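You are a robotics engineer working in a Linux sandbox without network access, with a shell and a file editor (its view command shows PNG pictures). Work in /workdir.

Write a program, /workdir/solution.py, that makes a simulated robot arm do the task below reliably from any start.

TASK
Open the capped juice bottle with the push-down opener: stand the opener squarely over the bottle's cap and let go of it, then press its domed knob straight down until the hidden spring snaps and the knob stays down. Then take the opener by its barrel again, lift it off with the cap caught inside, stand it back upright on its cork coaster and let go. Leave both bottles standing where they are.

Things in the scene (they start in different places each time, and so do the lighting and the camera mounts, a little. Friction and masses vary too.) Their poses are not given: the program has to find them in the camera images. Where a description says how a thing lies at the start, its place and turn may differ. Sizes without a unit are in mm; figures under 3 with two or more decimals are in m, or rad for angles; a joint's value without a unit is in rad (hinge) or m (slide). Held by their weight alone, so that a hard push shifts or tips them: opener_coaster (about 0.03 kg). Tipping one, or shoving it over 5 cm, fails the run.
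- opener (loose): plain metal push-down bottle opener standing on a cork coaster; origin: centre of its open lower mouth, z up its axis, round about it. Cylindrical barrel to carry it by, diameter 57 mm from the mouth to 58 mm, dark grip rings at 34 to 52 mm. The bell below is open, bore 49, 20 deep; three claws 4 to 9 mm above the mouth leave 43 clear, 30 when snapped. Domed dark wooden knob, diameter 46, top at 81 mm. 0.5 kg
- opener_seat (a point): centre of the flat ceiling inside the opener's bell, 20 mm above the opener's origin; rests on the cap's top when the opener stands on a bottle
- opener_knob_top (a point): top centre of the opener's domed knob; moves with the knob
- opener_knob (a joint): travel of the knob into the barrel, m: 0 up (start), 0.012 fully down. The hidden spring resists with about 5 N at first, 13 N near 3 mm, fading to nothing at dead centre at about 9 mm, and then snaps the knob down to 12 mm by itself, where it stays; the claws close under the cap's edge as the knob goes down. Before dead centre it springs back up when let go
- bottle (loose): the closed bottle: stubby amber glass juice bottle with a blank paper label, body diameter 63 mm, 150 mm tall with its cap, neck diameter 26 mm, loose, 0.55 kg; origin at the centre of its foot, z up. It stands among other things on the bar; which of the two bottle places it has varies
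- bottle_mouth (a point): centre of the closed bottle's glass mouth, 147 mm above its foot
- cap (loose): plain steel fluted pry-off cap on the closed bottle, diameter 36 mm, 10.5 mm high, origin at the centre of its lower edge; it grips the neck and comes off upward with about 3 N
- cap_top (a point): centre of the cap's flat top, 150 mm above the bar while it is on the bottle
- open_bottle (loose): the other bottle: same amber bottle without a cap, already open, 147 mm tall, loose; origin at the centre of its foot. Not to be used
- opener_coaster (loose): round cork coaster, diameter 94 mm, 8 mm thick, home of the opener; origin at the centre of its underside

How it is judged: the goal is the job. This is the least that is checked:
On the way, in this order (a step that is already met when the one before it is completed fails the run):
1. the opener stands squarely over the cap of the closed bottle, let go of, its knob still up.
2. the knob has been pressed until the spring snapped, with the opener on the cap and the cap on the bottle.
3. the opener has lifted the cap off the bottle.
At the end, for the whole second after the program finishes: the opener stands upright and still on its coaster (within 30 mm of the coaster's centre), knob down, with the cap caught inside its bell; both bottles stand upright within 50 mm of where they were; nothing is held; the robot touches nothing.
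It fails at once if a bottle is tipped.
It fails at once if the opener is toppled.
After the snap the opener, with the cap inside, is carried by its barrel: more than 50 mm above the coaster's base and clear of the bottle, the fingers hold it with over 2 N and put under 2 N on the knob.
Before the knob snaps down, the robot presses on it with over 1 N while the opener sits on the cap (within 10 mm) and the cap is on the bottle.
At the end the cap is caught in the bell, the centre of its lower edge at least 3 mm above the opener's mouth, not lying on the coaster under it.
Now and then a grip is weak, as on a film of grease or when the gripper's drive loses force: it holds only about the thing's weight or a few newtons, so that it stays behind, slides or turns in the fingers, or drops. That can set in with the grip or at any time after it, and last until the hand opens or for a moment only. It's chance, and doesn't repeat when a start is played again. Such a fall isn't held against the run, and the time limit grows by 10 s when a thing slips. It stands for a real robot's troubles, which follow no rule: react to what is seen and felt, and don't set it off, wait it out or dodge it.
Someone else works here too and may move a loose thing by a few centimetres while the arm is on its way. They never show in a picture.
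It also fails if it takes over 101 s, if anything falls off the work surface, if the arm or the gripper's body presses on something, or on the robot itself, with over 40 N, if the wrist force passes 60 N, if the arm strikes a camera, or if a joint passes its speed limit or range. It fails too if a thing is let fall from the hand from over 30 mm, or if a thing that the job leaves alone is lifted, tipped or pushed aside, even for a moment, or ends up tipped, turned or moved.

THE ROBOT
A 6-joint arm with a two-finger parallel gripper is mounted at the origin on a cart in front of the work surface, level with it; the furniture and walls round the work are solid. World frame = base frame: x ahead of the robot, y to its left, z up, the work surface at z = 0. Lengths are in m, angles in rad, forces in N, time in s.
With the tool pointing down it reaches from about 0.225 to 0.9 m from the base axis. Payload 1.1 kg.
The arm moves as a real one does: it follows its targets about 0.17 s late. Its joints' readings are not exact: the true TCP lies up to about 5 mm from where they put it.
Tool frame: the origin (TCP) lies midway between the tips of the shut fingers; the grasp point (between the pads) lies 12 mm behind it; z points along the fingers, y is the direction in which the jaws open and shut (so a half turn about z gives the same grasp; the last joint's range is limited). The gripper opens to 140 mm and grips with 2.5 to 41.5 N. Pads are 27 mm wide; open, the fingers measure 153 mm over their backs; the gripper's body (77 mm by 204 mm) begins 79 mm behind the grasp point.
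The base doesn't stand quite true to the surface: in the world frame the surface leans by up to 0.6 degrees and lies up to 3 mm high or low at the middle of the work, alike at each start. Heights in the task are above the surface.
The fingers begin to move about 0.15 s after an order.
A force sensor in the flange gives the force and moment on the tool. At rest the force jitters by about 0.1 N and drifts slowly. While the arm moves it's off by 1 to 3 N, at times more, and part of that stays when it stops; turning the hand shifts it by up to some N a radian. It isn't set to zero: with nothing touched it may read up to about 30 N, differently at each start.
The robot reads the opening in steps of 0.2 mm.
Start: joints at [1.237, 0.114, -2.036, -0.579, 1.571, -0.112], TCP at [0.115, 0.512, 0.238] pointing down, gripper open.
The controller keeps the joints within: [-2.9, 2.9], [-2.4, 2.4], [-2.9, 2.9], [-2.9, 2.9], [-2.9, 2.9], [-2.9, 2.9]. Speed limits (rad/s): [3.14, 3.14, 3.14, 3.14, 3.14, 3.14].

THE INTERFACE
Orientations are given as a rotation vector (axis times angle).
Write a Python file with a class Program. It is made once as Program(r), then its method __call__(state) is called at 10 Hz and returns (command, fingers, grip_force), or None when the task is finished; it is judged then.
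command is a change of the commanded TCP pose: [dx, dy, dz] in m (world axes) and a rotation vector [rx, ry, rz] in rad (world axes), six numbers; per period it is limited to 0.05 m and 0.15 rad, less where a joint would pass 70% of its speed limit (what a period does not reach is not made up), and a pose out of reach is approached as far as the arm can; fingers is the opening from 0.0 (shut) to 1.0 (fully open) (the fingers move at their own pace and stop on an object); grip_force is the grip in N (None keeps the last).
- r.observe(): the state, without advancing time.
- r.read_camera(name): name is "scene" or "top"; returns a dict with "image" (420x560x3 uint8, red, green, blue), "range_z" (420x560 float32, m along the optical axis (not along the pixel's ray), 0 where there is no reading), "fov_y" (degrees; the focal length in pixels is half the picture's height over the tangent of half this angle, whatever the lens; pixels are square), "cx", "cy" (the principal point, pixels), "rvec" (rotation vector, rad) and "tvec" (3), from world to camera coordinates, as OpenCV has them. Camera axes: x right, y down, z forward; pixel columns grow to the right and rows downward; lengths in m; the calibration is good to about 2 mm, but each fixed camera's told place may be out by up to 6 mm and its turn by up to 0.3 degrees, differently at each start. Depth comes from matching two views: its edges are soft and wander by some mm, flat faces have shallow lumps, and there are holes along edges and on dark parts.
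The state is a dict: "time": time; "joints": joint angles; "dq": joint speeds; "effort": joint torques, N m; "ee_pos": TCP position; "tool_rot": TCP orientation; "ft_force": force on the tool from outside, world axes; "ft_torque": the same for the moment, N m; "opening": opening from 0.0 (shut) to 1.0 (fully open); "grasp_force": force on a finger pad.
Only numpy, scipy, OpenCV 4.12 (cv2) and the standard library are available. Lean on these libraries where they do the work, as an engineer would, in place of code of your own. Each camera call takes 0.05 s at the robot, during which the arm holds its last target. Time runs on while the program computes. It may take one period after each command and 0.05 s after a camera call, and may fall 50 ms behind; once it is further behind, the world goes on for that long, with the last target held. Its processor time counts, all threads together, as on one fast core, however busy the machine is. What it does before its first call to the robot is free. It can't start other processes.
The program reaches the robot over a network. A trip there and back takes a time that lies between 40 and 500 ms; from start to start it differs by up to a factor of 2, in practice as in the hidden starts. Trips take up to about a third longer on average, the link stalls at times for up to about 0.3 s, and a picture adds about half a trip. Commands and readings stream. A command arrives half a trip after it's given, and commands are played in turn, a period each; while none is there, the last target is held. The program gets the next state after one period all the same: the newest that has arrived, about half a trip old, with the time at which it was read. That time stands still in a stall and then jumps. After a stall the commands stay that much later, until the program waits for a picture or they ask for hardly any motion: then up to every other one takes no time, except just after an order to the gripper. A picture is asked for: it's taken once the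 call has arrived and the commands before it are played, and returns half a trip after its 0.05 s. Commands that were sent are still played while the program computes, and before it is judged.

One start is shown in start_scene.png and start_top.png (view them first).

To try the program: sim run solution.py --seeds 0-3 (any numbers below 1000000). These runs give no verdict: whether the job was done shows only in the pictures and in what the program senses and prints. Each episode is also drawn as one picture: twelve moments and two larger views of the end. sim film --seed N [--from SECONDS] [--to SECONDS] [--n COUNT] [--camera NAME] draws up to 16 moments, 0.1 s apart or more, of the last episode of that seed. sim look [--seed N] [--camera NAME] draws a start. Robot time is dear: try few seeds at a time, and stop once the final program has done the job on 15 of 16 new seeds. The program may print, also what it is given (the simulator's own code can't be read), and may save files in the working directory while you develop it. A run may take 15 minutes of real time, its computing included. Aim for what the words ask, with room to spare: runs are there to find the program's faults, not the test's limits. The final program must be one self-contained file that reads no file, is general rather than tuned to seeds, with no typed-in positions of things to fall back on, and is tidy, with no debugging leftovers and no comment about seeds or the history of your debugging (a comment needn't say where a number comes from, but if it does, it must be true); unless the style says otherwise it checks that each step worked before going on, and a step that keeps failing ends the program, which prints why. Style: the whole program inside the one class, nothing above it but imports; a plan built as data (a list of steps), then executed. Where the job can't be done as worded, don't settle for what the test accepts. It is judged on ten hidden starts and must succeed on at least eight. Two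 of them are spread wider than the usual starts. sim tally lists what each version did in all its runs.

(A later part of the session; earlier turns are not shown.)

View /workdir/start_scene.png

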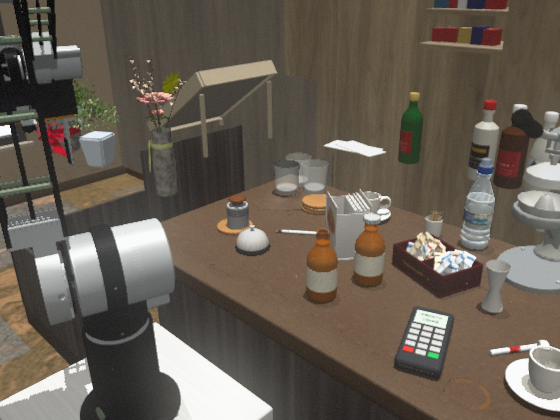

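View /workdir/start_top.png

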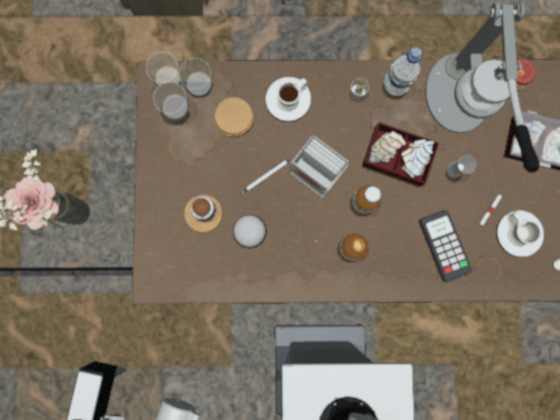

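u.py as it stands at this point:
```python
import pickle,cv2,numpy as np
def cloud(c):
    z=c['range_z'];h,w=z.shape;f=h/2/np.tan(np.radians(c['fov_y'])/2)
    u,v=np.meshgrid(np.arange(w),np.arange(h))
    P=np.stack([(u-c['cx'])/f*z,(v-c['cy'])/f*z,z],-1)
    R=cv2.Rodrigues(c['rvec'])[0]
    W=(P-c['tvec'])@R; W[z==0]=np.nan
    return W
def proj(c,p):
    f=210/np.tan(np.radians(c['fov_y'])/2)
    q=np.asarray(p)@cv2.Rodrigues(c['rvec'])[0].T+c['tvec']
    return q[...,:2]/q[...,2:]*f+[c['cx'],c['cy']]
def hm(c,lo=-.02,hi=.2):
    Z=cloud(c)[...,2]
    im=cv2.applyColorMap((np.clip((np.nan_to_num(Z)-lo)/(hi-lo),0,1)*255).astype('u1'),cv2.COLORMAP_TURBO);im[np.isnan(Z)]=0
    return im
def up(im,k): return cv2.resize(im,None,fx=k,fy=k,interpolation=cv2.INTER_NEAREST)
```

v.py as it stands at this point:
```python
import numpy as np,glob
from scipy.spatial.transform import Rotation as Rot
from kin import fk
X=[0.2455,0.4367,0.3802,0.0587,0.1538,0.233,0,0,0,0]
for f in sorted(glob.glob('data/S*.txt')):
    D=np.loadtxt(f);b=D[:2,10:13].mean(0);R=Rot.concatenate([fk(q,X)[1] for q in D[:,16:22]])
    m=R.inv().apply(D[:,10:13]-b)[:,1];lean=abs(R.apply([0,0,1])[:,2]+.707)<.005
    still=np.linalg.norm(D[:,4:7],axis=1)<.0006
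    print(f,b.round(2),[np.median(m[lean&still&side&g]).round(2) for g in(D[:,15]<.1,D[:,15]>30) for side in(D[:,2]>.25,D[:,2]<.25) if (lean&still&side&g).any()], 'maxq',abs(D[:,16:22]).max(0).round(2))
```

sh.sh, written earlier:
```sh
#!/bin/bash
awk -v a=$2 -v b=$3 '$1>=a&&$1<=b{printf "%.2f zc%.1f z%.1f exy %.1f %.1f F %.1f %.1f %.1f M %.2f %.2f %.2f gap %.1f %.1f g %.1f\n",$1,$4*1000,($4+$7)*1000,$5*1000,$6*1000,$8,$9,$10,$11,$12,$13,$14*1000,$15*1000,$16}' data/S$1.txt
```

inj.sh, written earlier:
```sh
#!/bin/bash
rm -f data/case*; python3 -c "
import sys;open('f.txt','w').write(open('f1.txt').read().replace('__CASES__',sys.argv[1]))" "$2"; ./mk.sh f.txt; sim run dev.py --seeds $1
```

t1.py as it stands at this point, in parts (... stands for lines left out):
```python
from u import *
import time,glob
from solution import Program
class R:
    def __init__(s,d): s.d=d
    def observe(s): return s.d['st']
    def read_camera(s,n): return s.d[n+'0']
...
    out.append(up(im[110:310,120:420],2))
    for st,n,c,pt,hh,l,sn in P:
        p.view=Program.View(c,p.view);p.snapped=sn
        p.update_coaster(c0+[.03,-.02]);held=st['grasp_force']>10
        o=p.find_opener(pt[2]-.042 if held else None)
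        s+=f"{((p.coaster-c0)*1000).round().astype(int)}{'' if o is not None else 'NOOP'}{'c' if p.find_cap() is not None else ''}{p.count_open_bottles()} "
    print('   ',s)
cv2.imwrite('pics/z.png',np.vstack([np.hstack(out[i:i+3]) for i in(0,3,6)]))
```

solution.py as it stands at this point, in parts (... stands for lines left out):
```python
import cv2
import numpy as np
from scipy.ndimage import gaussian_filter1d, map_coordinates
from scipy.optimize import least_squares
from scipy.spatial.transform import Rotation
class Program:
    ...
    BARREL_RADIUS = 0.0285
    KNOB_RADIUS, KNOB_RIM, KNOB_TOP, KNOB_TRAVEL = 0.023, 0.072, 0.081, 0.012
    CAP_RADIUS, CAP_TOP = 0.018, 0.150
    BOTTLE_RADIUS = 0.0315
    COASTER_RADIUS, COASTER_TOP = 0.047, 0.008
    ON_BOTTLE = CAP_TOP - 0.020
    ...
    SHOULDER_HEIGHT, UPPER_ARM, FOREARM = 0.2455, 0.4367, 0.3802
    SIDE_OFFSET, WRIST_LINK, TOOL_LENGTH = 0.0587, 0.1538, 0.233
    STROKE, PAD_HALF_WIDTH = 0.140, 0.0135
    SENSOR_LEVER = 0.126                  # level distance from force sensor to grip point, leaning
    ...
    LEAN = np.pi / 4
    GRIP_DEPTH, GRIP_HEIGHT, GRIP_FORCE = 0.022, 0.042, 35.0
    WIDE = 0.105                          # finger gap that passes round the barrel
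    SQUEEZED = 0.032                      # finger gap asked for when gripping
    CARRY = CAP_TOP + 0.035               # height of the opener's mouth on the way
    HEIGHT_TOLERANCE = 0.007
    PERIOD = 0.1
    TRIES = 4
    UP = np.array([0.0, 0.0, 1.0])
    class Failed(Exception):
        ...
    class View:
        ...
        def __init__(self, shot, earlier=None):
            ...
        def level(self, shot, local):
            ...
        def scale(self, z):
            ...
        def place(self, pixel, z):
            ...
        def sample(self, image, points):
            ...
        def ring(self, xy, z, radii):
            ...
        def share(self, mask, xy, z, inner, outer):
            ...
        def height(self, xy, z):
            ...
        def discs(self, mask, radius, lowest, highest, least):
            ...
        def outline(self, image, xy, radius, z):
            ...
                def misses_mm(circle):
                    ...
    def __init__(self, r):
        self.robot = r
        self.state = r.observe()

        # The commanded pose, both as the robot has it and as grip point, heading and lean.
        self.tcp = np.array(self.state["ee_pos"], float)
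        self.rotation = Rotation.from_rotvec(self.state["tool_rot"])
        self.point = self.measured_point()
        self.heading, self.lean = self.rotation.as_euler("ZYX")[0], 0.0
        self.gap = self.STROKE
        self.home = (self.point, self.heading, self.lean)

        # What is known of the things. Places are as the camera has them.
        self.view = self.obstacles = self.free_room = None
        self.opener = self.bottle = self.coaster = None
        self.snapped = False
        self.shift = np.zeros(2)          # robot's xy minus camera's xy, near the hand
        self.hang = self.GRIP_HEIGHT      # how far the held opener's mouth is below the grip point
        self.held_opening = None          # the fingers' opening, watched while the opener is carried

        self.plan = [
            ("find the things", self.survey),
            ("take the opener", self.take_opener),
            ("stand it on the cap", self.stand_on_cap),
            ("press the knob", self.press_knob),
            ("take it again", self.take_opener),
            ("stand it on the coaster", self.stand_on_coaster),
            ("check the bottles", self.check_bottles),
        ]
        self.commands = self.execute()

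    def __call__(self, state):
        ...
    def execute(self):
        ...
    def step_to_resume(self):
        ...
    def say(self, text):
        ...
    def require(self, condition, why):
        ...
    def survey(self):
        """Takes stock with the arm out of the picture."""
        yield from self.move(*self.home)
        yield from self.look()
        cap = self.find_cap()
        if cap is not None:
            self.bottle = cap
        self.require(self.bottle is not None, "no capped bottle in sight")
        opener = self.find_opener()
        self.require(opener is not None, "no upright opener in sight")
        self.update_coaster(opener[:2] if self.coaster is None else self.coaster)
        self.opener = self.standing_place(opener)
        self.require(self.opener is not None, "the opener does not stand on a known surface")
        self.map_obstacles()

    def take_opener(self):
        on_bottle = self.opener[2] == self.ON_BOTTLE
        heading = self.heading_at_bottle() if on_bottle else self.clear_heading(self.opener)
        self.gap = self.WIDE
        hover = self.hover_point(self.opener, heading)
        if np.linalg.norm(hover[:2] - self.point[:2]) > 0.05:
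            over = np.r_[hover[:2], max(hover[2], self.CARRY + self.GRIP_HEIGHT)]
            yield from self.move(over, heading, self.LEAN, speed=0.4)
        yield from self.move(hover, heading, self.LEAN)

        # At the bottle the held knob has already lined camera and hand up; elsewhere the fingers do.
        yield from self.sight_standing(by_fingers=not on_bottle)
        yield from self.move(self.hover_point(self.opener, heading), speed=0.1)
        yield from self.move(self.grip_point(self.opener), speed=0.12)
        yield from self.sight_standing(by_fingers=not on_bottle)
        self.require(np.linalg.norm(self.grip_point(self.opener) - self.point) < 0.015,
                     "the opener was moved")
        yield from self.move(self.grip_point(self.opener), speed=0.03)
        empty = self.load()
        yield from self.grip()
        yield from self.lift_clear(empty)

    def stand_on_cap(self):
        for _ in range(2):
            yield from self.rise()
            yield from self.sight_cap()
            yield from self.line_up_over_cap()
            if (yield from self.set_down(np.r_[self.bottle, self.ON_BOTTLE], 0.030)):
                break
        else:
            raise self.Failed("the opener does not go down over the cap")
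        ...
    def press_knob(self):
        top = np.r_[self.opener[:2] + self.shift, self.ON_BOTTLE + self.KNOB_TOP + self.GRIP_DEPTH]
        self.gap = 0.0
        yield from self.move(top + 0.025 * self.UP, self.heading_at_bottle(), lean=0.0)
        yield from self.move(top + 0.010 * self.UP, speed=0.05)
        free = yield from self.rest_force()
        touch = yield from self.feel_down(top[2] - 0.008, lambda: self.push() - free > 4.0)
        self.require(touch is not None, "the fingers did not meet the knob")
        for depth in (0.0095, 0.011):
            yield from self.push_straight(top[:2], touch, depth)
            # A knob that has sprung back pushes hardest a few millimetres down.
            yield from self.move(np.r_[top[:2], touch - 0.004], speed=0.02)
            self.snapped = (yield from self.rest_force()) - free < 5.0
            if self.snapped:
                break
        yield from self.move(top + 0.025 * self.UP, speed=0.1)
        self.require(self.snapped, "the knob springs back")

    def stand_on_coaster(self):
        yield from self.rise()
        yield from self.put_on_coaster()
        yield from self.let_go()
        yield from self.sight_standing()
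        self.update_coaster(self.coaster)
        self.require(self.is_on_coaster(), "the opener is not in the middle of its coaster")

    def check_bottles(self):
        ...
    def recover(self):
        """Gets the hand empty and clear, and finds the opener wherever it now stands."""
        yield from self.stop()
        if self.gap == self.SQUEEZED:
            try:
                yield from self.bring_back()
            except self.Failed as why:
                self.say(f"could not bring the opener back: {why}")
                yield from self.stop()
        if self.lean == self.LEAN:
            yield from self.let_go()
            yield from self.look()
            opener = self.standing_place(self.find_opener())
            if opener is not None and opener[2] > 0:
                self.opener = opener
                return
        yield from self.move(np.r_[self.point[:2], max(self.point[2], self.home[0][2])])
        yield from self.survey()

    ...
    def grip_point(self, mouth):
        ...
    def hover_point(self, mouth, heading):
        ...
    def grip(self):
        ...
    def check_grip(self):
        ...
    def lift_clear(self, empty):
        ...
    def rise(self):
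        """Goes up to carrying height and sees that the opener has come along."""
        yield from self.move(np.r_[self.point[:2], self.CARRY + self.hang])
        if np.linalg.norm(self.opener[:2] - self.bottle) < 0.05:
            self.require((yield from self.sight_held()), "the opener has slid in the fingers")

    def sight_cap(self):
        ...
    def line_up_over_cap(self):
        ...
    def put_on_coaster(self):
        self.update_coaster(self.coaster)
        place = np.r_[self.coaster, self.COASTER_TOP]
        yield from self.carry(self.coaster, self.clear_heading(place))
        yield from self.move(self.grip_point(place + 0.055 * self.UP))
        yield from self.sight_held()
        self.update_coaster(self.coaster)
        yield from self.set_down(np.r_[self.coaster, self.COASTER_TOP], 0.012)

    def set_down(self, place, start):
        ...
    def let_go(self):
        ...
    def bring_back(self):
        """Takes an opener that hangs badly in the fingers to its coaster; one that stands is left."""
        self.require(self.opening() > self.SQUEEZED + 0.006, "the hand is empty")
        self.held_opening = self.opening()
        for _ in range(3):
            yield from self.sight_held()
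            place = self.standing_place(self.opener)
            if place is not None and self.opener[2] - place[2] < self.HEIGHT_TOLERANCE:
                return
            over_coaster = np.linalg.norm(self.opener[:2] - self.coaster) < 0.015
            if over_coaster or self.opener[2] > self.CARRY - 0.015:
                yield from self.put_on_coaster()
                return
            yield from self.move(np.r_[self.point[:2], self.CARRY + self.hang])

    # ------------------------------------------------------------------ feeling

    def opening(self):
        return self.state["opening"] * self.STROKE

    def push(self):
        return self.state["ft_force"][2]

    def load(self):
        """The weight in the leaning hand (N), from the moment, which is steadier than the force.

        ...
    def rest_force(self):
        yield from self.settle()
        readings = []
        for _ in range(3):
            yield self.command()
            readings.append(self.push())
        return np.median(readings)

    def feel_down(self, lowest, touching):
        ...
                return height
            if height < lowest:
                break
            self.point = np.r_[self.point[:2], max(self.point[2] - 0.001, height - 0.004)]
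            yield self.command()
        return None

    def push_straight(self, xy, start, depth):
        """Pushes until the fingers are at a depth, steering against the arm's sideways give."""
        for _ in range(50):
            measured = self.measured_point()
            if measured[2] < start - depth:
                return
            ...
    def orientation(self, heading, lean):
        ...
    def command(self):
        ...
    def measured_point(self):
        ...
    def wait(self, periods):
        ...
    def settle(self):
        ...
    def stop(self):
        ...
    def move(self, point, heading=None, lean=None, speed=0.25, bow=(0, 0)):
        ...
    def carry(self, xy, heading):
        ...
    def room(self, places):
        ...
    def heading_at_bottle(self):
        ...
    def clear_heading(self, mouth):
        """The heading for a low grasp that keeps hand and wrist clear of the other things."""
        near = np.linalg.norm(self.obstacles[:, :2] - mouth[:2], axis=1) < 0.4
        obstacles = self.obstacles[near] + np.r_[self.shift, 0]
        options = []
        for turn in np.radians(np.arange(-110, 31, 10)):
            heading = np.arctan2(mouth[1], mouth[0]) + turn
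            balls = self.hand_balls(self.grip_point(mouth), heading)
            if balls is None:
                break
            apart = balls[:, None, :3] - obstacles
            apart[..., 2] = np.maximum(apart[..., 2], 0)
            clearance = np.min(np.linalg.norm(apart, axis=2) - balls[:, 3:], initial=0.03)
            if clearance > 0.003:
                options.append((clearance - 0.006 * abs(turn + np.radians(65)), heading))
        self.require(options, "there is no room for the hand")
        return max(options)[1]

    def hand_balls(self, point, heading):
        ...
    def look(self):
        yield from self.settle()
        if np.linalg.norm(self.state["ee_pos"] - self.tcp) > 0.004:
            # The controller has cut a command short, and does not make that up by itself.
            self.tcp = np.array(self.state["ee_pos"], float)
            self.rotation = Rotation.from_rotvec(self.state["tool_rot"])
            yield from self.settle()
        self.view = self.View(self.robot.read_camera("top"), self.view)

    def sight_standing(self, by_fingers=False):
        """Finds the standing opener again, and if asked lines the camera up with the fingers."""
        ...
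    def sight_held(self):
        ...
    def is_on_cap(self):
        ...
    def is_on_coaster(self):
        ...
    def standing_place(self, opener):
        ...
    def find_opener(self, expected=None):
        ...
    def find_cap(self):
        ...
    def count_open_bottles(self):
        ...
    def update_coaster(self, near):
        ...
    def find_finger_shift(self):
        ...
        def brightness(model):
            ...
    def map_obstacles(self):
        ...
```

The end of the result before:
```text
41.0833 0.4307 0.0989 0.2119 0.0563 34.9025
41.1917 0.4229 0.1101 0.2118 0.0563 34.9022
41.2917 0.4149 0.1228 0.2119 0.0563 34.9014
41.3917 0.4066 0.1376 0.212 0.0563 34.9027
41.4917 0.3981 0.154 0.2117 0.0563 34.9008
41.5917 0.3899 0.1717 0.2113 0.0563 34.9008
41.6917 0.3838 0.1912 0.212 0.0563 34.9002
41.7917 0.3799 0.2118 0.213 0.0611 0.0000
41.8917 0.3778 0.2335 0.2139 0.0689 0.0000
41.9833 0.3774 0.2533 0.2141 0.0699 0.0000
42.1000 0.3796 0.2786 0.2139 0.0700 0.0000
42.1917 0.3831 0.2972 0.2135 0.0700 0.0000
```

```bash
cd /workdir; python3 - <<'E'
s=open('f1.txt').read()
s=s.replace("return c[0],.5,c[2]","return c[0],.41,c[2]")
s+='''    def survey(s):
        first=s.view is None
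        yield from super().survey()
        if first and s._case[0].startswith('False'):
            s.opener=s.opener+[.03,-.03,0]; s.coaster=s.coaster+[.03,-.03]; s.bottle=s.bottle+[0.015,.04]
'''
open('f1.txt','w').write(s)
E
./inj.sh 16-20 '[("held and not s.snapped and p[1]<.2 and p[2]<.198",0,1.0),("held and not s.snapped and p[1]<.2 and s.state[\"ee_pos\"][1]<p[1]+.01 and max(abs(s.state[\"dq\"]))<.3",0,1.0),("held and s.snapped and p[1]>.25 and p[2]<.11",0,1.0),("held and not s.snapped and p[2]>.2",0,0.05),("False",0,0)]'
```

```text
seed 16: ran (56.68 s, 0.09 s of it while the program computed)
  peaks (forces smoothed over 0.04 s; joint_speed as a share of its limit): {'wrist_N': 10.84, 'joint_speed': 0.3}
  printed:
    LOG 5a12dd
    CASE ('held and not s.snapped and p[2]>.2', 0, 0.05)
      0.0 s  done: find the things
     10.5 s  done: take the opener
     11.3 s  INJECT
     23.9 s  done: stand it on the cap
     31.6 s  done: press the knob
     38.7 s  done: take it again
     50.9 s  done: stand it on the coaster
     54.9 s  done: check the bottles
    mv0.3[5.1 4.3] mv0.0[5.  4.5] H[3.9 2.5] capmv0.1 H[3.4 2. ] touch13.8 mv1.7 touch9.3 mv0.5 mv0.0 H[3.9 2.3] H[5.9 3.8] touch12.4 mv0.8
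seed 17: ran (52.68 s, 0.1 s of it while the program computed)
  peaks (forces smoothed over 0.04 s; joint_speed as a share of its limit): {'wrist_N': 11.09, 'joint_speed': 0.3}
  printed:
    LOG 0af4d8
    CASE ('held and not s.snapped and p[1]<.2 and p[2]<.198', 0, 1.0)
      0.0 s  done: find the things
     10.0 s  done: take the opener
     17.9 s  INJECT
     21.2 s  done: stand it on the cap
     28.2 s  done: press the knob
     34.8 s  done: take it again
     47.0 s  done: stand it on the coaster
     51.0 s  done: check the bottles
    mv0.1[ 8.3 -5. ] mv0.1[ 8.3 -4.7] H[ 6.3 -6.7] capmv0.0 H[ 5.8 -6.5] touch38.0 H[ 6.9 -6.8]HANG67 mv1.0 touch9.3 mv0.8 mv0.0 H[ 5.9 -6.7] H[ 8.5 -5.1] touch12.3 mv0.8
seed 18: ran (71.34 s, 0.1 s of it while the program computed)
  peaks (forces smoothed over 0.04 s; joint_speed as a share of its limit): {'wrist_N': 11.06, 'joint_speed': 0.3}
  printed:
    LOG e15dd2
    CASE ('held and s.snapped and p[1]>.25 and p[2]<.11', 0, 1.0)
      0.0 s  done: find the things
     10.6 s  done: take the opener
     24.0 s  done: stand it on the cap
     31.6 s  done: press the knob
     38.8 s  done: take it again
     43.3 s  INJECT
     45.1 s  failed: stand it on the coaster: the opener has slipped
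     46.0 s  could not bring the opener back: the hand is empty
     55.8 s  done: take it again
     65.4 s  done: stand it on the coaster
     69.5 s  done: check the bottles
    mv0.1[-0.3 -6.5] mv0.1[ 1.5 -7.5] H[-1.  -9.2] capmv0.0 H[-1.  -9.4] touch12.0 mv0.0 touch9.0 mv0.1 mv0.0 H[-0.9 -9.3] H[ 21.5 -16.1]HANG94 mv0.6[ 1.3 -7.5] mv0.0[ 1.2 -7.3] H[ 1.  -7.4] touch12.3 mv0.9
seed 19: ran (81.36 s, 0.1 s of it while the program computed)
  peaks (forces smoothed over 0.04 s; joint_speed as a share of its limit): {'wrist_N': 11.32, 'joint_speed': 0.3}
  printed:
    LOG f35990
    CASE ('held and not s.snapped and p[1]<.2 and s.state["ee_pos"][1]<p[1]+.01 and max(abs(s.state["dq"]))<.3', 0, 1.0)
      0.0 s  done: find the things
     10.8 s  done: take the opener
     14.4 s  INJECT
     14.8 s  failed: stand it on the cap: the opener is not in the hand
     15.8 s  could not bring the opener back: the opener is not in the hand
     35.6 s  done: take the opener
     47.8 s  done: stand it on the cap
     55.6 s  done: press the knob
     62.8 s  done: take it again
     75.4 s  done: stand it on the coaster
     79.6 s  done: check the bottles
    mv1.2[-1.1 -9.7] mv0.1[ -0.6 -10.3] mv0.2[-3.4 -8.3] mv0.0[-2.9 -9.4] H[-4.5 -9.7] capmv0.0 H[-4.8 -9.9] touch12.4 mv0.6 touch9.3 mv0.6 mv0.0 H[ -4.7 -10. ] H[ -1.1 -10.3] touch13.3 mv0.5
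seed 20: ran (52.48 s, 0.09 s of it while the program computed)
  peaks (forces smoothed over 0.04 s; joint_speed as a share of its limit): {'wrist_N': 11.71, 'joint_speed': 0.44}
  printed:
    LOG d3d445
    CASE ('False', 0, 0)
      0.1 s  done: find the things
      9.5 s  done: take the opener
     22.0 s  done: stand it on the cap
     29.3 s  done: press the knob
     36.2 s  done: take it again
     46.8 s  done: stand it on the coaster
     50.9 s  done: check the bottles
    mv42.6[7.1 6.1] mv0.5[7.8 6.5] H[4.2 3.9] capmv42.7 H[3.9 2.9] touch11.4 mv0.5 touch8.9 mv0.2 mv0.0 H[4.3 2.3] H[8.  4.4] touch14.3 mv0.9
seed 16 drawn, picture: /workdir/pics/film_32_16.png
seed 17 drawn, picture: /workdir/pics/film_32_17.png
seed 18 drawn, picture: /workdir/pics/film_32_18.png
seed 19 drawn, picture: /workdir/pics/film_32_19.png
seed 20 drawn, picture: /workdir/pics/film_32_20.png
5 run
```

```bash
cd /workdir; cat > p3.py <<'E'
exec(open('ed.py').read())
method('take_opener','''
    def take_opener(self):
        self.gap = self.WIDE
        on_bottle = self.opener[2] == self.ON_BOTTLE
        for _ in range(3):
            aim = self.opener
            heading = self.heading_at_bottle() if on_bottle else self.clear_heading(aim)
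            hover = self.hover_point(aim, heading)
            if np.linalg.norm(hover[:2] - self.point[:2]) > 0.08:
                over = np.r_[hover[:2], max(hover[2], self.CARRY + self.GRIP_HEIGHT)]
                yield from self.move(over, heading, self.LEAN, speed=0.4)
            yield from self.move(hover, heading, self.LEAN)
            # At the bottle the held knob has already lined the camera up with the hand.
            yield from self.sight_standing(by_fingers=not on_bottle)
            if np.linalg.norm(self.opener - aim) < 0.01:
                break
        yield from self.move(self.hover_point(self.opener, heading), speed=0.1)
        yield from self.move(self.grip_point(self.opener), speed=0.12)
        yield from self.sight_standing(by_fingers=not on_bottle)
        self.require(np.linalg.norm(self.grip_point(self.opener) - self.point) < 0.015,
                     "the opener was moved")
        yield from self.move(self.grip_point(self.opener), speed=0.03)
        empty = self.load()
        yield from self.grip()
        yield from self.lift_clear(empty)
''')
rep("        self.update_coaster(opener[:2] if self.coaster is None else self.coaster)\n","        if self.coaster is None:\n            self.coaster = self.find_coaster(opener[:2])\n")
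s=s.replace("        self.update_coaster(self.coaster)\n","")
rep('''read_camera("top"), self.view)
''','''read_camera("top"), self.view)
        if self.coaster is not None:
            self.coaster = self.find_coaster(self.coaster)
''')
method('update_coaster','''
    def find_coaster(self, near):
        """Centre of the partly hidden cork disc near a place; that place if too little of it shows."""
        view = self.view
        evidence = view.cork.astype(np.float32) - view.bar
        places = near + np.mgrid[-0.06:0.061:0.003, -0.06:0.061:0.003].reshape(2, -1).T
        radii = self.COASTER_RADIUS + np.array([-0.010, -0.003, 0.004])
        rings = np.insert(places, 2, 0, axis=1)[:, None, None] + view.ring((0, 0), self.COASTER_TOP, radii)
        seen = view.sample(evidence, rings[:, ::2]).mean(1)
        inside, outside = seen[:, :2].mean(1), seen[:, 2]
        best = np.argmax(inside - 0.5 * outside)
        return places[best] if inside[best] > 0.25 else near
''')
rep('''        self.opener = self.standing_place(opener)
        self.require(self.opener is not None, "the opener does not stand on a known surface")
''','''        opener = self.standing_place(opener)
        self.require(opener is not None, "the opener stands on none of bar, coaster and bottle")
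        self.opener = opener
''')
open('solution.py','w').write(s)
E
python3 p3.py
cat > f2.txt <<'E'

_Dev=Program
class Program(_Dev):
    def __init__(s,r):
        super().__init__(r); s.plan+= [('again',s.take_opener),('show',s.show)]
    def show(s):
        yield from s.rise()
        yield from s.move(np.array([.48,-.03,.33]),.72,0.0,speed=.15)
        yield from s.move(np.array([.48,-.03,.33]),.72,-.95)
        yield from s.look()
        s.robot.read_camera('scene')
E
./mk.sh f2.txt; sim run dev.py --seeds 21-22 | tee o.txt
cat > v.py <<'E'
from u import *
import re
out=[]
for i in re.findall(r'LOG (\w+)',open('o.txt').read()):
    log,P=pickle.load(open(f'data/M{i}.pkl','rb'))
    st,n,c,pt,*_=P[-1];u,v=proj(c,pt).astype(int);a=up(c['image'][v-40:v+40,u-50:u+30,::-1],7)
    out.append(np.hstack([a,up(P[-2][2]['image'][60:340,100:420,::-1],2)]))
cv2.imwrite('pics/z.png',np.vstack(out))
E
python3 v.py; ./sh.sh $(grep -o 'LOG .*' o.txt | head -1 | cut -c5-) 26 31.5
```

View /workdir/pics/z.png

```text
seed 21: ran (72.35 s, 0.06 s of it while the program computed)
  peaks (forces smoothed over 0.04 s; joint_speed as a share of its limit): {'wrist_N': 10.85, 'joint_speed': 0.31}
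  printed:
    LOG 5e9bc8
      0.0 s  done: find the things
      9.7 s  done: take the opener
     22.9 s  done: stand it on the cap
     29.9 s  done: press the knob
     36.5 s  done: take it again
     48.7 s  done: stand it on the coaster
     52.4 s  done: check the bottles
     61.9 s  done: again
     70.5 s  done: show
    mv0.4[-1.5 -9. ] mv0.0[-3. -8.] H[-4.3 -7.7] capmv0.0 H[-4.7 -7.7] touch14.1 mv0.5 touch8.8 mv0.4 mv0.0 H[-4.5 -7.7] H[-2.8 -8.2] touch12.9 mv0.7 mv0.0[-3. -8.] mv0.0[-2.7 -8.1]
seed 22: ran (83.0 s)
  peaks (forces smoothed over 0.04 s; joint_speed as a share of its limit): {'wrist_N': 10.94, 'joint_speed': 0.31}
  printed:
    LOG f547b8
      0.1 s  done: find the things
     10.1 s  done: take the opener
     23.6 s  done: stand it on the cap
     30.7 s  done: press the knob
     38.4 s  failed: take it again: the opener stayed behind
     47.8 s  done: take it again
     59.2 s  done: stand it on the coaster
     63.1 s  done: check the bottles
     73.0 s  done: again
     81.2 s  done: show
    mv0.6[2.6 0.3] mv0.2[ 3.7 -0.3] H[ 1.8 -1.7] capmv0.1 H[ 1.7 -3. ] H[ 1.7 -3.1] touch16.2 mv1.0 touch8.7 mv0.3 mv0.0 touch8.1 mv0.0 mv0.0 H[ 2.2 -2.9] H[ 4.9 -0.7] touch12.8 mv1.1 mv0.0[1.5 1. ] mv0.0[3.  0.2]
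seed 21 drawn, picture: /workdir/pics/film_34_21.png
seed 22 drawn, picture: /workdir/pics/film_34_22.png
2 run
26.07 zc216.1 z220.1 exy 0.1 0.2 F -11.5 8.5 -0.7 M -0.23 -0.23 0.52 gap 0.0 0.4 g 0.0
26.15 zc215.2 z219.2 exy 0.1 0.2 F -11.3 8.3 -0.8 M -0.24 -0.22 0.52 gap 0.0 0.4 g 0.0
26.27 zc214.2 z218.0 exy 0.1 0.2 F -11.6 8.2 -0.9 M -0.23 -0.23 0.53 gap 0.0 0.4 g 0.0
26.37 zc213.2 z217.1 exy 0.1 0.2 F -11.4 8.1 -0.7 M -0.23 -0.24 0.52 gap 0.0 0.4 g 0.0
26.47 zc212.2 z216.2 exy 0.1 0.2 F -11.2 8.0 -0.9 M -0.22 -0.23 0.51 gap 0.0 0.4 g 0.0
26.57 zc211.3 z215.3 exy 0.1 0.2 F -11.2 8.3 -1.0 M -0.23 -0.23 0.53 gap 0.0 0.4 g 0.0
26.67 zc210.3 z214.3 exy 0.1 0.2 F -11.2 8.1 -1.1 M -0.24 -0.22 0.53 gap 0.0 0.4 g 0.0
26.75 zc209.5 z213.5 exy 0.1 0.2 F -11.0 8.1 -1.1 M -0.24 -0.22 0.52 gap 0.0 0.4 g 0.0
26.86 zc208.5 z212.5 exy 0.1 0.2 F -11.2 8.7 0.5 M -0.24 -0.18 0.51 gap 0.0 0.4 g 1.0
26.97 zc208.2 z212.2 exy 0.8 0.0 F -12.5 8.7 3.2 M -0.20 0.01 0.52 gap 0.0 0.4 g 1.9
27.06 zc207.4 z211.8 exy 1.2 -0.0 F -13.1 8.4 5.0 M -0.19 0.08 0.53 gap 0.0 0.4 g 2.9
27.17 zc206.6 z211.4 exy 1.9 -0.1 F -13.0 8.7 7.0 M -0.17 0.14 0.53 gap 0.0 0.4 g 3.8
27.25 zc205.8 z211.1 exy 2.5 -0.2 F -12.9 8.6 7.6 M -0.17 0.17 0.52 gap 0.0 0.4 g 4.2
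27.37 zc205.0 z210.8 exy 3.1 -0.3 F -13.4 8.4 8.5 M -0.19 0.19 0.52 gap 0.0 0.4 g 4.6
27.46 zc204.2 z210.4 exy 3.5 -0.4 F -13.4 8.4 8.8 M -0.16 0.21 0.52 gap 0.0 0.4 g 4.9
27.57 zc203.4 z209.9 exy 3.8 -0.4 F -13.6 8.4 9.2 M -0.16 0.23 0.52 gap 0.0 0.4 g 5.2
27.67 zc202.6 z209.2 exy 3.9 -0.4 F -13.8 8.2 9.5 M -0.17 0.22 0.52 gap 0.0 0.4 g 5.3
27.77 zc201.8 z208.3 exy 3.8 -0.4 F -13.4 8.4 9.3 M -0.17 0.20 0.53 gap 0.0 0.4 g 5.1
27.87 zc201.0 z207.3 exy 3.5 -0.3 F -13.3 8.6 8.4 M -0.14 0.13 0.52 gap 0.0 0.4 g 4.5
27.97 zc200.8 z206.0 exy 2.8 -0.1 F -11.7 9.0 5.1 M -0.16 -0.19 0.52 gap 0.0 0.4 g 3.2
28.07 zc200.6 z204.5 exy 2.2 0.0 F -10.6 7.8 2.0 M -0.23 -0.49 0.51 gap 0.0 0.4 g 1.4
28.17 zc201.1 z201.5 exy -0.3 0.4 F -10.4 8.6 -1.9 M -0.24 -0.20 0.50 gap 0.0 0.4 g 0.0
28.27 zc202.4 z200.5 exy -1.0 0.5 F -10.9 8.2 0.1 M -0.19 -0.13 0.50 gap 0.0 0.4 g 0.3
28.37 zc204.2 z200.5 exy -1.5 0.5 F -10.9 8.3 -0.5 M -0.20 -0.11 0.50 gap 0.0 0.4 g 0.3
28.46 zc206.0 z200.5 exy -2.0 0.5 F -10.7 8.2 -0.6 M -0.22 -0.15 0.49 gap 0.0 0.4 g 0.2
28.57 zc207.4 z200.6 exy -2.4 0.5 F -11.0 8.5 -0.9 M -0.21 -0.16 0.50 gap 0.0 0.4 g 0.1
28.66 zc207.8 z201.3 exy -2.4 0.4 F -11.2 8.0 -1.2 M -0.23 -0.21 0.49 gap 0.0 0.4 g 0.0
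28.77 zc207.8 z203.6 exy -1.4 0.2 F -11.2 8.4 -1.3 M -0.27 -0.21 0.52 gap 0.0 0.4 g 0.0
28.88 zc207.8 z205.9 exy -0.6 0.0 F -11.0 8.2 -1.8 M -0.26 -0.22 0.51 gap 0.0 0.4 g 0.0
28.98 zc207.8 z207.2 exy -0.2 -0.1 F -11.2 8.7 -1.7 M -0.26 -0.21 0.52 gap 0.0 0.4 g 0.0
29.06 zc207.8 z207.7 exy -0.0 -0.1 F -11.1 8.0 -1.7 M -0.26 -0.20 0.50 gap 0.0 0.4 g 0.0
29.17 zc207.8 z207.8 exy -0.0 -0.1 F -11.2 7.9 -1.6 M -0.26 -0.20 0.51 gap 0.0 0.4 g 0.0
29.27 zc207.8 z207.8 exy -0.0 -0.1 F -11.2 8.1 -1.6 M -0.25 -0.21 0.51 gap 0.0 0.4 g 0.0
29.37 zc210.5 z207.9 exy -0.0 -0.1 F -11.1 8.2 -1.7 M -0.26 -0.21 0.50 gap 0.0 0.4 g 0.0
29.47 zc217.6 z208.0 exy 0.0 -0.1 F -11.0 7.9 -1.7 M -0.25 -0.20 0.50 gap 0.0 0.4 g 0.0
29.56 zc226.3 z208.0 exy 0.0 -0.1 F -11.1 7.8 -1.5 M -0.26 -0.21 0.52 gap 0.0 0.4 g 0.0
29.67 zc233.3 z208.6 exy -0.1 0.1 F -10.7 7.9 -2.3 M -0.27 -0.21 0.51 gap 0.0 0.4 g 0.0
29.77 zc236.0 z212.0 exy -0.3 0.2 F -10.8 8.2 -1.8 M -0.26 -0.20 0.51 gap 0.0 0.4 g 0.0
29.87 zc236.0 z218.8 exy -0.0 0.1 F -11.9 8.7 -1.4 M -0.26 -0.21 0.53 gap 105.0 0.4 g 0.0
29.97 zc236.0 z226.9 exy 0.4 -0.3 F -10.6 8.9 -1.5 M -0.26 -0.20 0.52 gap 105.0 0.4 g 0.0
30.07 zc236.0 z233.1 exy 0.7 -0.9 F -11.5 8.0 -1.3 M -0.26 -0.22 0.52 gap 105.0 0.4 g 0.0
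30.17 zc236.1 z235.7 exy 0.6 -1.7 F -11.1 8.2 -1.5 M -0.26 -0.22 0.53 gap 105.0 1.4 g 0.0
30.27 zc236.4 z236.3 exy 0.5 -2.6 F -11.1 8.1 -1.9 M -0.26 -0.21 0.52 gap 105.0 17.2 g 0.0
30.36 zc236.9 z236.5 exy 0.8 -3.4 F -11.2 7.3 -1.5 M -0.22 -0.20 0.52 gap 105.0 36.6 g 0.0
30.47 zc237.5 z236.5 exy 0.7 -3.9 F -11.1 7.3 -1.2 M -0.16 -0.18 0.54 gap 105.0 60.2 g 0.0
30.57 zc238.4 z237.1 exy 0.7 -4.3 F -10.9 7.2 -0.3 M -0.08 -0.14 0.55 gap 105.0 82.0 g 0.0
30.67 zc239.3 z237.4 exy 0.7 -4.5 F -10.9 6.7 -0.6 M 0.02 -0.11 0.55 gap 105.0 100.8 g 0.0
30.77 zc240.1 z237.7 exy 0.6 -4.4 F -10.7 7.5 -1.1 M 0.10 -0.06 0.55 gap 105.0 104.5 g 0.0
30.86 zc240.8 z238.1 exy 0.5 -4.2 F -11.5 6.7 -0.8 M 0.20 -0.02 0.55 gap 105.0 104.9 g 0.0
30.96 zc241.3 z238.8 exy 0.4 -3.4 F -11.2 6.9 -0.7 M 0.28 0.03 0.54 gap 105.0 105.1 g 0.0
31.05 zc241.4 z239.5 exy 0.4 -2.4 F -11.4 6.7 0.1 M 0.37 0.06 0.55 gap 105.0 105.1 g 0.0
31.17 zc241.4 z240.8 exy 0.7 -1.0 F -10.9 7.5 -1.0 M 0.43 0.10 0.55 gap 105.0 105.1 g 0.0
31.27 zc241.4 z241.4 exy 0.7 0.0 F -11.7 7.1 -0.4 M 0.48 0.13 0.56 gap 105.0 105.1 g 0.0
31.37 zc241.4 z241.9 exy 0.7 0.7 F -11.4 6.9 -0.3 M 0.52 0.14 0.57 gap 105.0 105.1 g 0.0
31.46 zc241.4 z242.0 exy 0.6 0.7 F -11.5 7.4 -0.8 M 0.52 0.16 0.57 gap 105.0 105.1 g 0.0
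```

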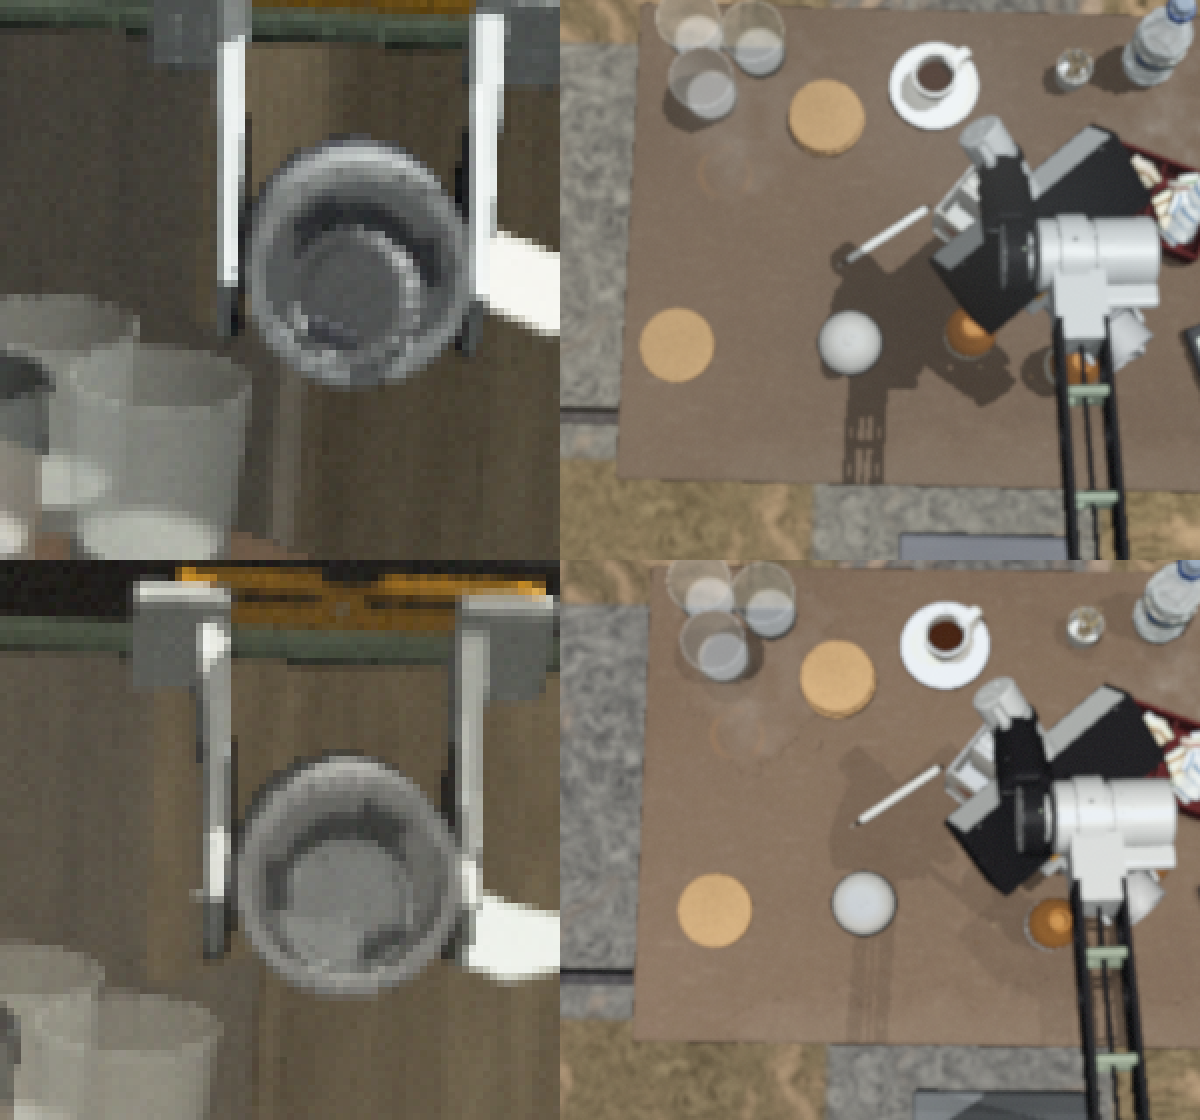

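```bash
cd /workdir; awk '$1>26.7&&$1<29{printf "%.2f x %.1f y %.1f z %.1f F %.1f %.1f %.1f\n",$1,($2+$5)*1000,($3+$6)*1000,($4+$7)*1000,$8,$9,$10}' data/S5e9bc8.txt; ./sh.sh f547b8 36 39; echo; ./sh.sh f547b8 8 16 | awk 'NR%2'
```

```text
26.75 x 456.2 y -40.9 z 213.5 F -11.0 8.1 -1.1
26.86 x 456.2 y -40.9 z 212.5 F -11.2 8.7 0.5
26.97 x 456.9 y -41.1 z 212.2 F -12.5 8.7 3.2
27.06 x 457.2 y -41.1 z 211.8 F -13.1 8.4 5.0
27.17 x 457.6 y -41.2 z 211.4 F -13.0 8.7 7.0
27.25 x 458.0 y -41.3 z 211.1 F -12.9 8.6 7.6
27.37 x 458.3 y -41.3 z 210.8 F -13.4 8.4 8.5
27.46 x 458.4 y -41.4 z 210.4 F -13.4 8.4 8.8
27.57 x 458.4 y -41.4 z 209.9 F -13.6 8.4 9.2
27.67 x 458.2 y -41.3 z 209.2 F -13.8 8.2 9.5
27.77 x 457.8 y -41.3 z 208.3 F -13.4 8.4 9.3
27.87 x 457.4 y -41.2 z 207.3 F -13.3 8.6 8.4
27.97 x 456.6 y -41.0 z 206.0 F -11.7 9.0 5.1
28.07 x 456.1 y -40.9 z 204.5 F -10.6 7.8 2.0
28.17 x 453.7 y -40.6 z 201.5 F -10.4 8.6 -1.9
28.27 x 453.4 y -40.5 z 200.5 F -10.9 8.2 0.1
28.37 x 453.5 y -40.5 z 200.5 F -10.9 8.3 -0.5
28.46 x 453.5 y -40.6 z 200.5 F -10.7 8.2 -0.6
28.57 x 453.6 y -40.6 z 200.6 F -11.0 8.5 -0.9
28.66 x 453.7 y -40.7 z 201.3 F -11.2 8.0 -1.2
28.77 x 454.7 y -40.9 z 203.6 F -11.2 8.4 -1.3
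28.88 x 455.5 y -41.1 z 205.9 F -11.0 8.2 -1.8
28.98 x 455.9 y -41.2 z 207.2 F -11.2 8.7 -1.7
36.02 zc159.2 z156.6 exy 0.1 0.2 F -4.7 -16.3 -29.7 M 1.32 1.03 -0.62 gap 32.0 56.1 g 35.0
36.12 zc161.9 z156.6 exy 0.1 0.2 F -5.0 -16.1 -29.8 M 1.32 1.01 -0.63 gap 32.0 56.1 g 35.0
36.23 zc164.7 z156.6 exy 0.1 0.2 F -4.1 -15.9 -30.6 M 1.39 0.96 -0.57 gap 32.0 56.1 g 35.0
36.33 zc166.7 z156.8 exy -0.7 0.2 F -4.0 -16.4 -33.6 M 1.80 0.92 -0.51 gap 32.0 56.1 g 35.0
36.43 zc167.4 z158.1 exy -1.7 0.2 F -4.2 -16.3 -35.5 M 2.07 1.06 -0.55 gap 32.0 56.1 g 35.0
36.53 zc167.4 z160.9 exy -1.7 0.2 F -4.7 -15.9 -35.3 M 2.05 1.10 -0.59 gap 32.0 56.1 g 35.0
36.63 zc167.4 z164.5 exy -0.6 0.2 F -4.6 -16.4 -34.6 M 1.96 1.01 -0.55 gap 32.0 56.1 g 35.0
36.73 zc165.9 z166.6 exy -0.0 0.2 F -4.6 -16.4 -34.4 M 1.90 1.01 -0.56 gap 32.0 56.1 g 35.0
36.83 zc164.4 z167.2 exy -0.1 0.2 F -5.0 -16.3 -34.5 M 1.92 1.09 -0.61 gap 32.0 56.1 g 35.0
36.93 zc164.4 z167.2 exy -0.2 0.2 F -4.8 -16.4 -34.5 M 1.93 1.08 -0.61 gap 32.0 56.1 g 35.0
37.03 zc164.4 z167.2 exy -0.1 0.2 F -4.7 -16.4 -33.8 M 1.89 1.09 -0.62 gap 32.0 56.1 g 35.0
37.13 zc164.4 z166.5 exy 0.4 0.3 F -4.7 -16.0 -34.2 M 1.89 1.09 -0.61 gap 32.0 56.1 g 35.0
37.22 zc164.4 z165.7 exy 0.6 0.3 F -4.8 -16.5 -33.9 M 1.79 1.11 -0.63 gap 32.0 56.1 g 35.0
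37.33 zc164.4 z165.8 exy 1.1 0.1 F -5.5 -17.6 -31.2 M 1.39 1.09 -0.72 gap 32.0 55.7 g 35.0
37.43 zc164.4 z165.8 exy 1.1 0.1 F -5.1 -16.2 -30.8 M 1.48 1.03 -0.64 gap 32.0 55.7 g 35.0
37.53 zc164.4 z165.8 exy 1.0 0.0 F -4.7 -16.3 -29.9 M 1.36 0.95 -0.60 gap 32.0 55.7 g 35.0
37.63 zc164.4 z165.7 exy 1.0 0.0 F -4.5 -16.7 -29.0 M 1.22 0.91 -0.59 gap 32.0 55.7 g 35.0
37.73 zc164.4 z165.7 exy 1.0 0.0 F -4.6 -16.6 -28.3 M 1.10 0.85 -0.57 gap 32.0 55.7 g 35.0
37.82 zc164.4 z165.7 exy 1.0 0.0 F -4.4 -16.5 -27.3 M 1.00 0.82 -0.55 gap 32.0 55.7 g 35.0
37.93 zc164.4 z165.6 exy 0.9 0.0 F -4.4 -16.6 -26.2 M 0.87 0.78 -0.54 gap 32.0 55.7 g 35.0
38.03 zc164.4 z165.6 exy 0.9 0.0 F -4.2 -16.8 -25.5 M 0.74 0.74 -0.54 gap 32.0 55.7 g 35.0
38.12 zc164.4 z165.6 exy 0.9 0.0 F -4.1 -16.9 -24.5 M 0.66 0.71 -0.53 gap 32.0 55.7 g 35.0
38.23 zc164.4 z165.5 exy 0.9 0.0 F -4.1 -16.9 -24.0 M 0.56 0.67 -0.52 gap 32.0 55.7 g 35.0
38.33 zc164.4 z165.5 exy 0.9 0.0 F -4.1 -16.6 -24.0 M 0.56 0.67 -0.53 gap 32.0 55.7 g 35.0
38.42 zc164.4 z165.5 exy 0.9 0.0 F -4.0 -17.1 -24.0 M 0.56 0.67 -0.53 gap 105.0 55.7 g 35.0
38.51 zc164.4 z165.5 exy 0.9 0.0 F -4.1 -16.9 -24.0 M 0.56 0.67 -0.53 gap 105.0 55.7 g 35.0
38.63 zc164.4 z165.5 exy 0.9 0.0 F -4.2 -16.7 -24.1 M 0.55 0.68 -0.52 gap 105.0 55.7 g 35.0
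38.73 zc164.4 z165.1 exy 0.6 0.3 F -4.7 -16.5 -29.1 M 1.25 0.99 -0.62 gap 105.0 57.3 g 0.0
38.83 zc164.4 z163.2 exy -1.1 0.3 F -5.5 -16.3 -29.9 M 1.29 1.05 -0.65 gap 105.0 74.3 g 0.0
38.92 zc164.4 z163.0 exy -1.3 0.3 F -5.0 -16.0 -29.4 M 1.29 1.04 -0.65 gap 105.0 93.7 g 0.0

8.07 zc34.4 z34.5 exy 0.0 0.1 F -6.2 -15.2 -29.6 M -0.04 1.66 -0.58 gap 62.0 88.6 g 0.0
8.26 zc34.4 z34.6 exy 0.1 0.2 F -6.1 -15.2 -29.6 M -0.03 1.66 -0.57 gap 56.0 67.9 g 0.0
8.47 zc34.4 z34.6 exy 0.1 0.2 F -6.0 -15.4 -29.5 M -0.03 1.66 -0.58 gap 32.0 60.8 g 0.0
8.68 zc35.2 z34.7 exy 0.2 0.3 F -6.4 -15.9 -29.3 M -0.05 1.67 -0.67 gap 32.0 56.3 g 35.0
8.87 zc39.9 z34.7 exy 0.2 0.3 F -6.5 -15.9 -29.5 M -0.05 1.64 -0.66 gap 32.0 56.3 g 35.0
9.07 zc44.7 z34.7 exy 0.0 0.4 F -5.5 -15.4 -32.6 M 0.19 1.93 -0.55 gap 32.0 56.3 g 35.0
9.28 zc45.4 z38.8 exy -0.5 -0.1 F -5.4 -15.7 -34.8 M 0.23 2.24 -0.59 gap 32.0 56.3 g 34.9
9.47 zc43.9 z44.4 exy 0.1 0.3 F -4.9 -15.5 -34.3 M 0.25 2.21 -0.58 gap 32.0 56.3 g 34.9
9.68 zc42.4 z45.3 exy 0.0 0.2 F -5.4 -15.4 -34.8 M 0.24 2.23 -0.58 gap 32.0 56.3 g 34.9
9.88 zc42.4 z44.2 exy -0.1 -0.1 F -5.4 -15.4 -34.2 M 0.24 2.22 -0.58 gap 32.0 56.3 g 34.9
10.07 zc45.3 z42.3 exy -0.4 -0.4 F -5.1 -15.8 -34.4 M 0.26 2.21 -0.58 gap 32.0 56.3 g 34.9
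10.28 zc67.2 z42.6 exy -0.0 -0.0 F -5.3 -15.8 -34.5 M 0.27 2.21 -0.59 gap 32.0 56.3 g 34.9
10.47 zc105.1 z47.1 exy 0.2 0.3 F -5.5 -15.1 -35.5 M 0.29 2.29 -0.57 gap 32.0 56.3 g 34.9
10.67 zc148.8 z69.5 exy 0.3 0.4 F -6.6 -15.7 -35.8 M 0.27 2.27 -0.58 gap 32.0 56.3 g 34.9
10.87 zc186.7 z107.2 exy 0.5 0.7 F -6.6 -15.1 -35.3 M 0.26 2.25 -0.59 gap 32.0 56.3 g 34.9
11.06 zc208.6 z147.7 exy -0.0 -0.0 F -4.5 -14.6 -35.3 M 0.25 2.23 -0.57 gap 32.0 56.3 g 34.9
11.27 zc211.4 z186.7 exy 1.2 1.4 F -4.9 -15.5 -33.7 M 0.22 2.20 -0.58 gap 32.0 56.3 g 34.9
11.47 zc211.4 z208.1 exy 9.9 12.9 F -5.4 -15.8 -34.8 M 0.23 2.18 -0.56 gap 32.0 56.3 g 34.9
11.68 zc211.4 z211.1 exy 23.6 32.8 F -5.2 -15.2 -34.6 M 0.31 2.19 -0.54 gap 32.0 56.3 g 34.9
11.88 zc211.4 z210.9 exy 32.7 51.6 F -4.7 -15.9 -33.6 M 0.37 2.21 -0.56 gap 32.0 56.3 g 34.9
12.07 zc211.4 z211.3 exy 34.5 69.9 F -5.7 -15.4 -34.6 M 0.51 2.18 -0.59 gap 32.0 56.3 g 34.9
12.28 zc211.4 z211.6 exy 27.6 81.2 F -4.5 -15.7 -35.4 M 0.68 2.15 -0.63 gap 32.0 56.3 g 34.9
12.47 zc211.4 z212.0 exy 16.5 89.7 F -7.6 -15.0 -33.5 M 0.89 2.09 -0.65 gap 32.0 56.3 g 34.9
12.66 zc211.4 z212.3 exy 2.2 92.5 F -5.7 -16.4 -34.8 M 1.11 1.99 -0.70 gap 32.0 56.3 g 34.9
12.87 zc211.4 z212.4 exy -11.7 85.3 F -6.9 -15.3 -34.5 M 1.32 1.83 -0.70 gap 32.0 56.3 g 34.9
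13.07 zc211.4 z212.5 exy -20.5 74.2 F -6.8 -16.2 -36.1 M 1.52 1.67 -0.70 gap 32.0 56.3 g 34.9
13.26 zc211.4 z212.4 exy -22.9 59.3 F -5.3 -15.3 -35.4 M 1.67 1.50 -0.69 gap 32.0 56.3 g 34.9
13.47 zc211.4 z212.2 exy -18.3 36.7 F -5.4 -16.6 -35.4 M 1.79 1.34 -0.66 gap 32.0 56.3 g 34.9
13.67 zc211.4 z212.1 exy -8.4 15.1 F -4.9 -16.4 -34.2 M 1.84 1.21 -0.67 gap 32.0 56.3 g 34.9
13.87 zc211.4 z211.7 exy -1.7 3.1 F -5.4 -15.2 -34.5 M 1.90 1.14 -0.63 gap 32.0 56.3 g 34.9
14.07 zc211.4 z211.6 exy -0.6 2.7 F -5.7 -15.9 -34.7 M 1.93 1.15 -0.65 gap 32.0 56.3 g 34.9
14.50 zc211.4 z211.6 exy -2.8 17.8 F -5.7 -15.7 -34.6 M 1.93 1.15 -0.67 gap 32.0 56.3 g 34.9
14.69 zc211.4 z211.9 exy -5.3 39.1 F -5.4 -15.0 -34.7 M 1.96 1.15 -0.62 gap 32.0 56.3 g 34.9
14.90 zc211.4 z211.1 exy -7.1 46.9 F -5.9 -15.8 -35.0 M 1.95 1.17 -0.65 gap 32.0 56.3 g 34.9
15.10 zc211.4 z211.6 exy -5.6 37.8 F -5.2 -15.4 -34.6 M 1.91 1.14 -0.64 gap 32.0 56.3 g 34.9
15.29 zc210.3 z211.9 exy -2.5 17.2 F -4.6 -15.6 -35.0 M 1.90 1.15 -0.65 gap 32.0 56.3 g 34.9
15.50 zc202.5 z211.7 exy -0.5 2.8 F -5.2 -16.1 -34.5 M 1.89 1.14 -0.65 gap 32.0 56.3 g 34.9
15.70 zc192.8 z209.6 exy 0.4 0.7 F -5.2 -14.6 -36.8 M 2.29 1.17 -0.62 gap 32.0 56.1 g 35.0
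15.90 zc188.4 z201.3 exy 0.2 0.5 F -4.8 -15.9 -34.0 M 1.91 1.15 -0.66 gap 32.0 56.1 g 35.0
```

```bash
cd /workdir; cat > p4.py <<'E'
exec(open('ed.py').read())
method('push_straight','''
    def push_down(self, height):
        """Pushes until the grip point is seen at a height, however much the arm gives."""
        for _ in range(50):
            if self.measured_point()[2] < height:
                return
            self.point = self.point - (0.0008 if self.point[2] > height - 0.001 else 0.0002) * self.UP
            yield self.command()
''')
rep("self.push_straight(top[:2], touch, depth)","self.push_down(touch - depth)")
rep("lambda: self.push() - free","lambda: self.upward_force() - free")
rep("def push(self)","def upward_force(self)")
rep("readings.append(self.push())","readings.append(self.upward_force())")
rep('''        if self.gap == self.SQUEEZED:
            try:
                yield from self.bring_back()
            except self.Failed as why:
                self.say(f"could not bring the opener back: {why}")
                yield from self.stop()
''','''        for _ in range(self.TRIES):
            try:
                if self.gap == self.SQUEEZED and self.opening() > self.SQUEEZED + 0.006:
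                    yield from self.bring_back()
                break
            except self.Failed as why:
                self.say(f"could not bring the opener back: {why}")
                yield from self.stop()
        else:
            raise self.Failed("the opener cannot be put down safely")
''')
rep('''        self.require(self.opening() > self.SQUEEZED + 0.006, "the hand is empty")\n''','')
rep('''            yield from self.move(np.r_[self.point[:2], self.CARRY + self.hang])

    # ---''','''            yield from self.move(np.r_[self.point[:2], self.CARRY + self.hang])
        raise self.Failed("the opener does not come up with the hand")

    # ---''')
open('solution.py','w').write(s)
E
python3 p4.py
cat > t2.py <<'E'
from u import *
import re
src=open('solution.py').read().replace("if clearance > 0.003:","if True:").replace("np.radians(65)), heading))","np.radians(65)), turn, clearance))").replace("return max(options)[1]","return max(options)[1:]")
exec(src)
class R:
    def __init__(s,d): s.d=d
    def observe(s): return s.d['st']
    def read_camera(s,n): return s.d[n+'0']
p=Program(R(pickle.load(open('data/g3.pkl','rb'))));list(p.survey())
ys=np.arange(.50,.14,-.03);print('     ',' '.join('%8.2f'%y for y in ys))
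for x in np.arange(.72,.32,-.03):
    s=''
    for y in ys:
        try: t,c=p.clear_heading(np.array([x,y,.008]));s+=' %4.0f/%3.0f'%(np.degrees(t),c*1000)
        except Program.Failed: s+='     none'
    print('%.2f '%x,s)
E
python3 t2.py
```

```text
          0.50     0.47     0.44     0.41     0.38     0.35     0.32     0.29     0.26     0.23     0.20     0.17
0.72    -50/ 30  -70/ 30  -50/ 30  -30/ 27  -30/ 12  -70/  9  -60/ 27  -50/ 19  -70/  1 -110/ 15 -110/ 30 -110/ 23
0.69    -50/ 30  -60/ 30  -70/ 30  -50/ 30  -40/ 28  -70/ 29  -70/ 30  -60/ 20  -40/ 14 -110/ 13 -100/ 29 -110/ 18
0.66    -20/ 30  -60/ 30  -70/ 30  -70/ 30  -70/ 30  -70/ 30  -70/ 30  -60/ 30  -50/ 26  -50/ 25  -90/ 30 -110/ 30
0.63    -20/ 30  -40/ 30  -70/ 30  -70/ 30  -70/ 30  -70/ 30  -70/ 30  -70/ 30  -70/ 30  -70/ 30  -70/ 29  -90/ 30
0.60    -10/ 30  -30/ 30  -70/ 30  -70/ 30  -70/ 30  -70/ 30  -70/ 30  -70/ 30  -70/ 29  -60/ 28 -110/ 30  -80/  8
0.57    -20/ 30  -40/ 30  -60/ 30  -70/ 30  -70/ 30  -70/ 30  -50/ 29  -30/ 28  -40/ 26  -60/ 22  -90/ 16 -110/  9
0.54    -30/ 30  -40/ 30  -60/ 30  -70/ 30  -70/ 30  -70/ 30  -10/ 27  -20/ 18  -30/ 13  -50/ 16  -70/  3  -60/ -4
0.51    -40/ 30  -50/ 30  -70/ 30  -70/ 30  -70/ 30  -90/ 30 -110/ 25    0/ 12  -20/  8  -50/ 15  -90/ 12 -110/ 16
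0.48    -50/ 30  -60/ 30  -70/ 30  -70/ 30  -70/ 30  -80/ 30 -110/ 30 -110/ 22 -110/ 14  -60/ 10 -110/ 24  -80/ 16
0.45    -70/ 30  -70/ 30  -70/ 30  -70/ 30  -70/ 30  -70/ 30  -90/ 30  -90/ 30  -70/ 21  -20/ 20 -110/  2 -100/ 10
0.42    -70/ 30  -70/ 30  -70/ 30  -70/ 30  -70/ 30  -70/ 30  -70/ 30  -70/ 30  -60/ 30  -30/ 30  -70/ -3 -100/  6
0.39    -70/ 30  -70/ 30  -70/ 30  -70/ 30  -70/ 30  -70/ 30  -70/ 30  -70/ 30  -70/ 30  -50/ 30  -40/ 24 -110/ 19
0.36    -70/ 30  -70/ 30  -70/ 30  -70/ 30  -70/ 30  -70/ 30  -70/ 30  -70/ 30  -70/ 30  -70/ 30  -60/ 30  -70/ 30
0.33    -70/ 30  -70/ 30  -70/ 30  -70/ 30  -70/ 30  -70/ 30  -70/ 30  -70/ 30  -70/ 30  -70/ 30  -70/ 30  -70/ 30
```

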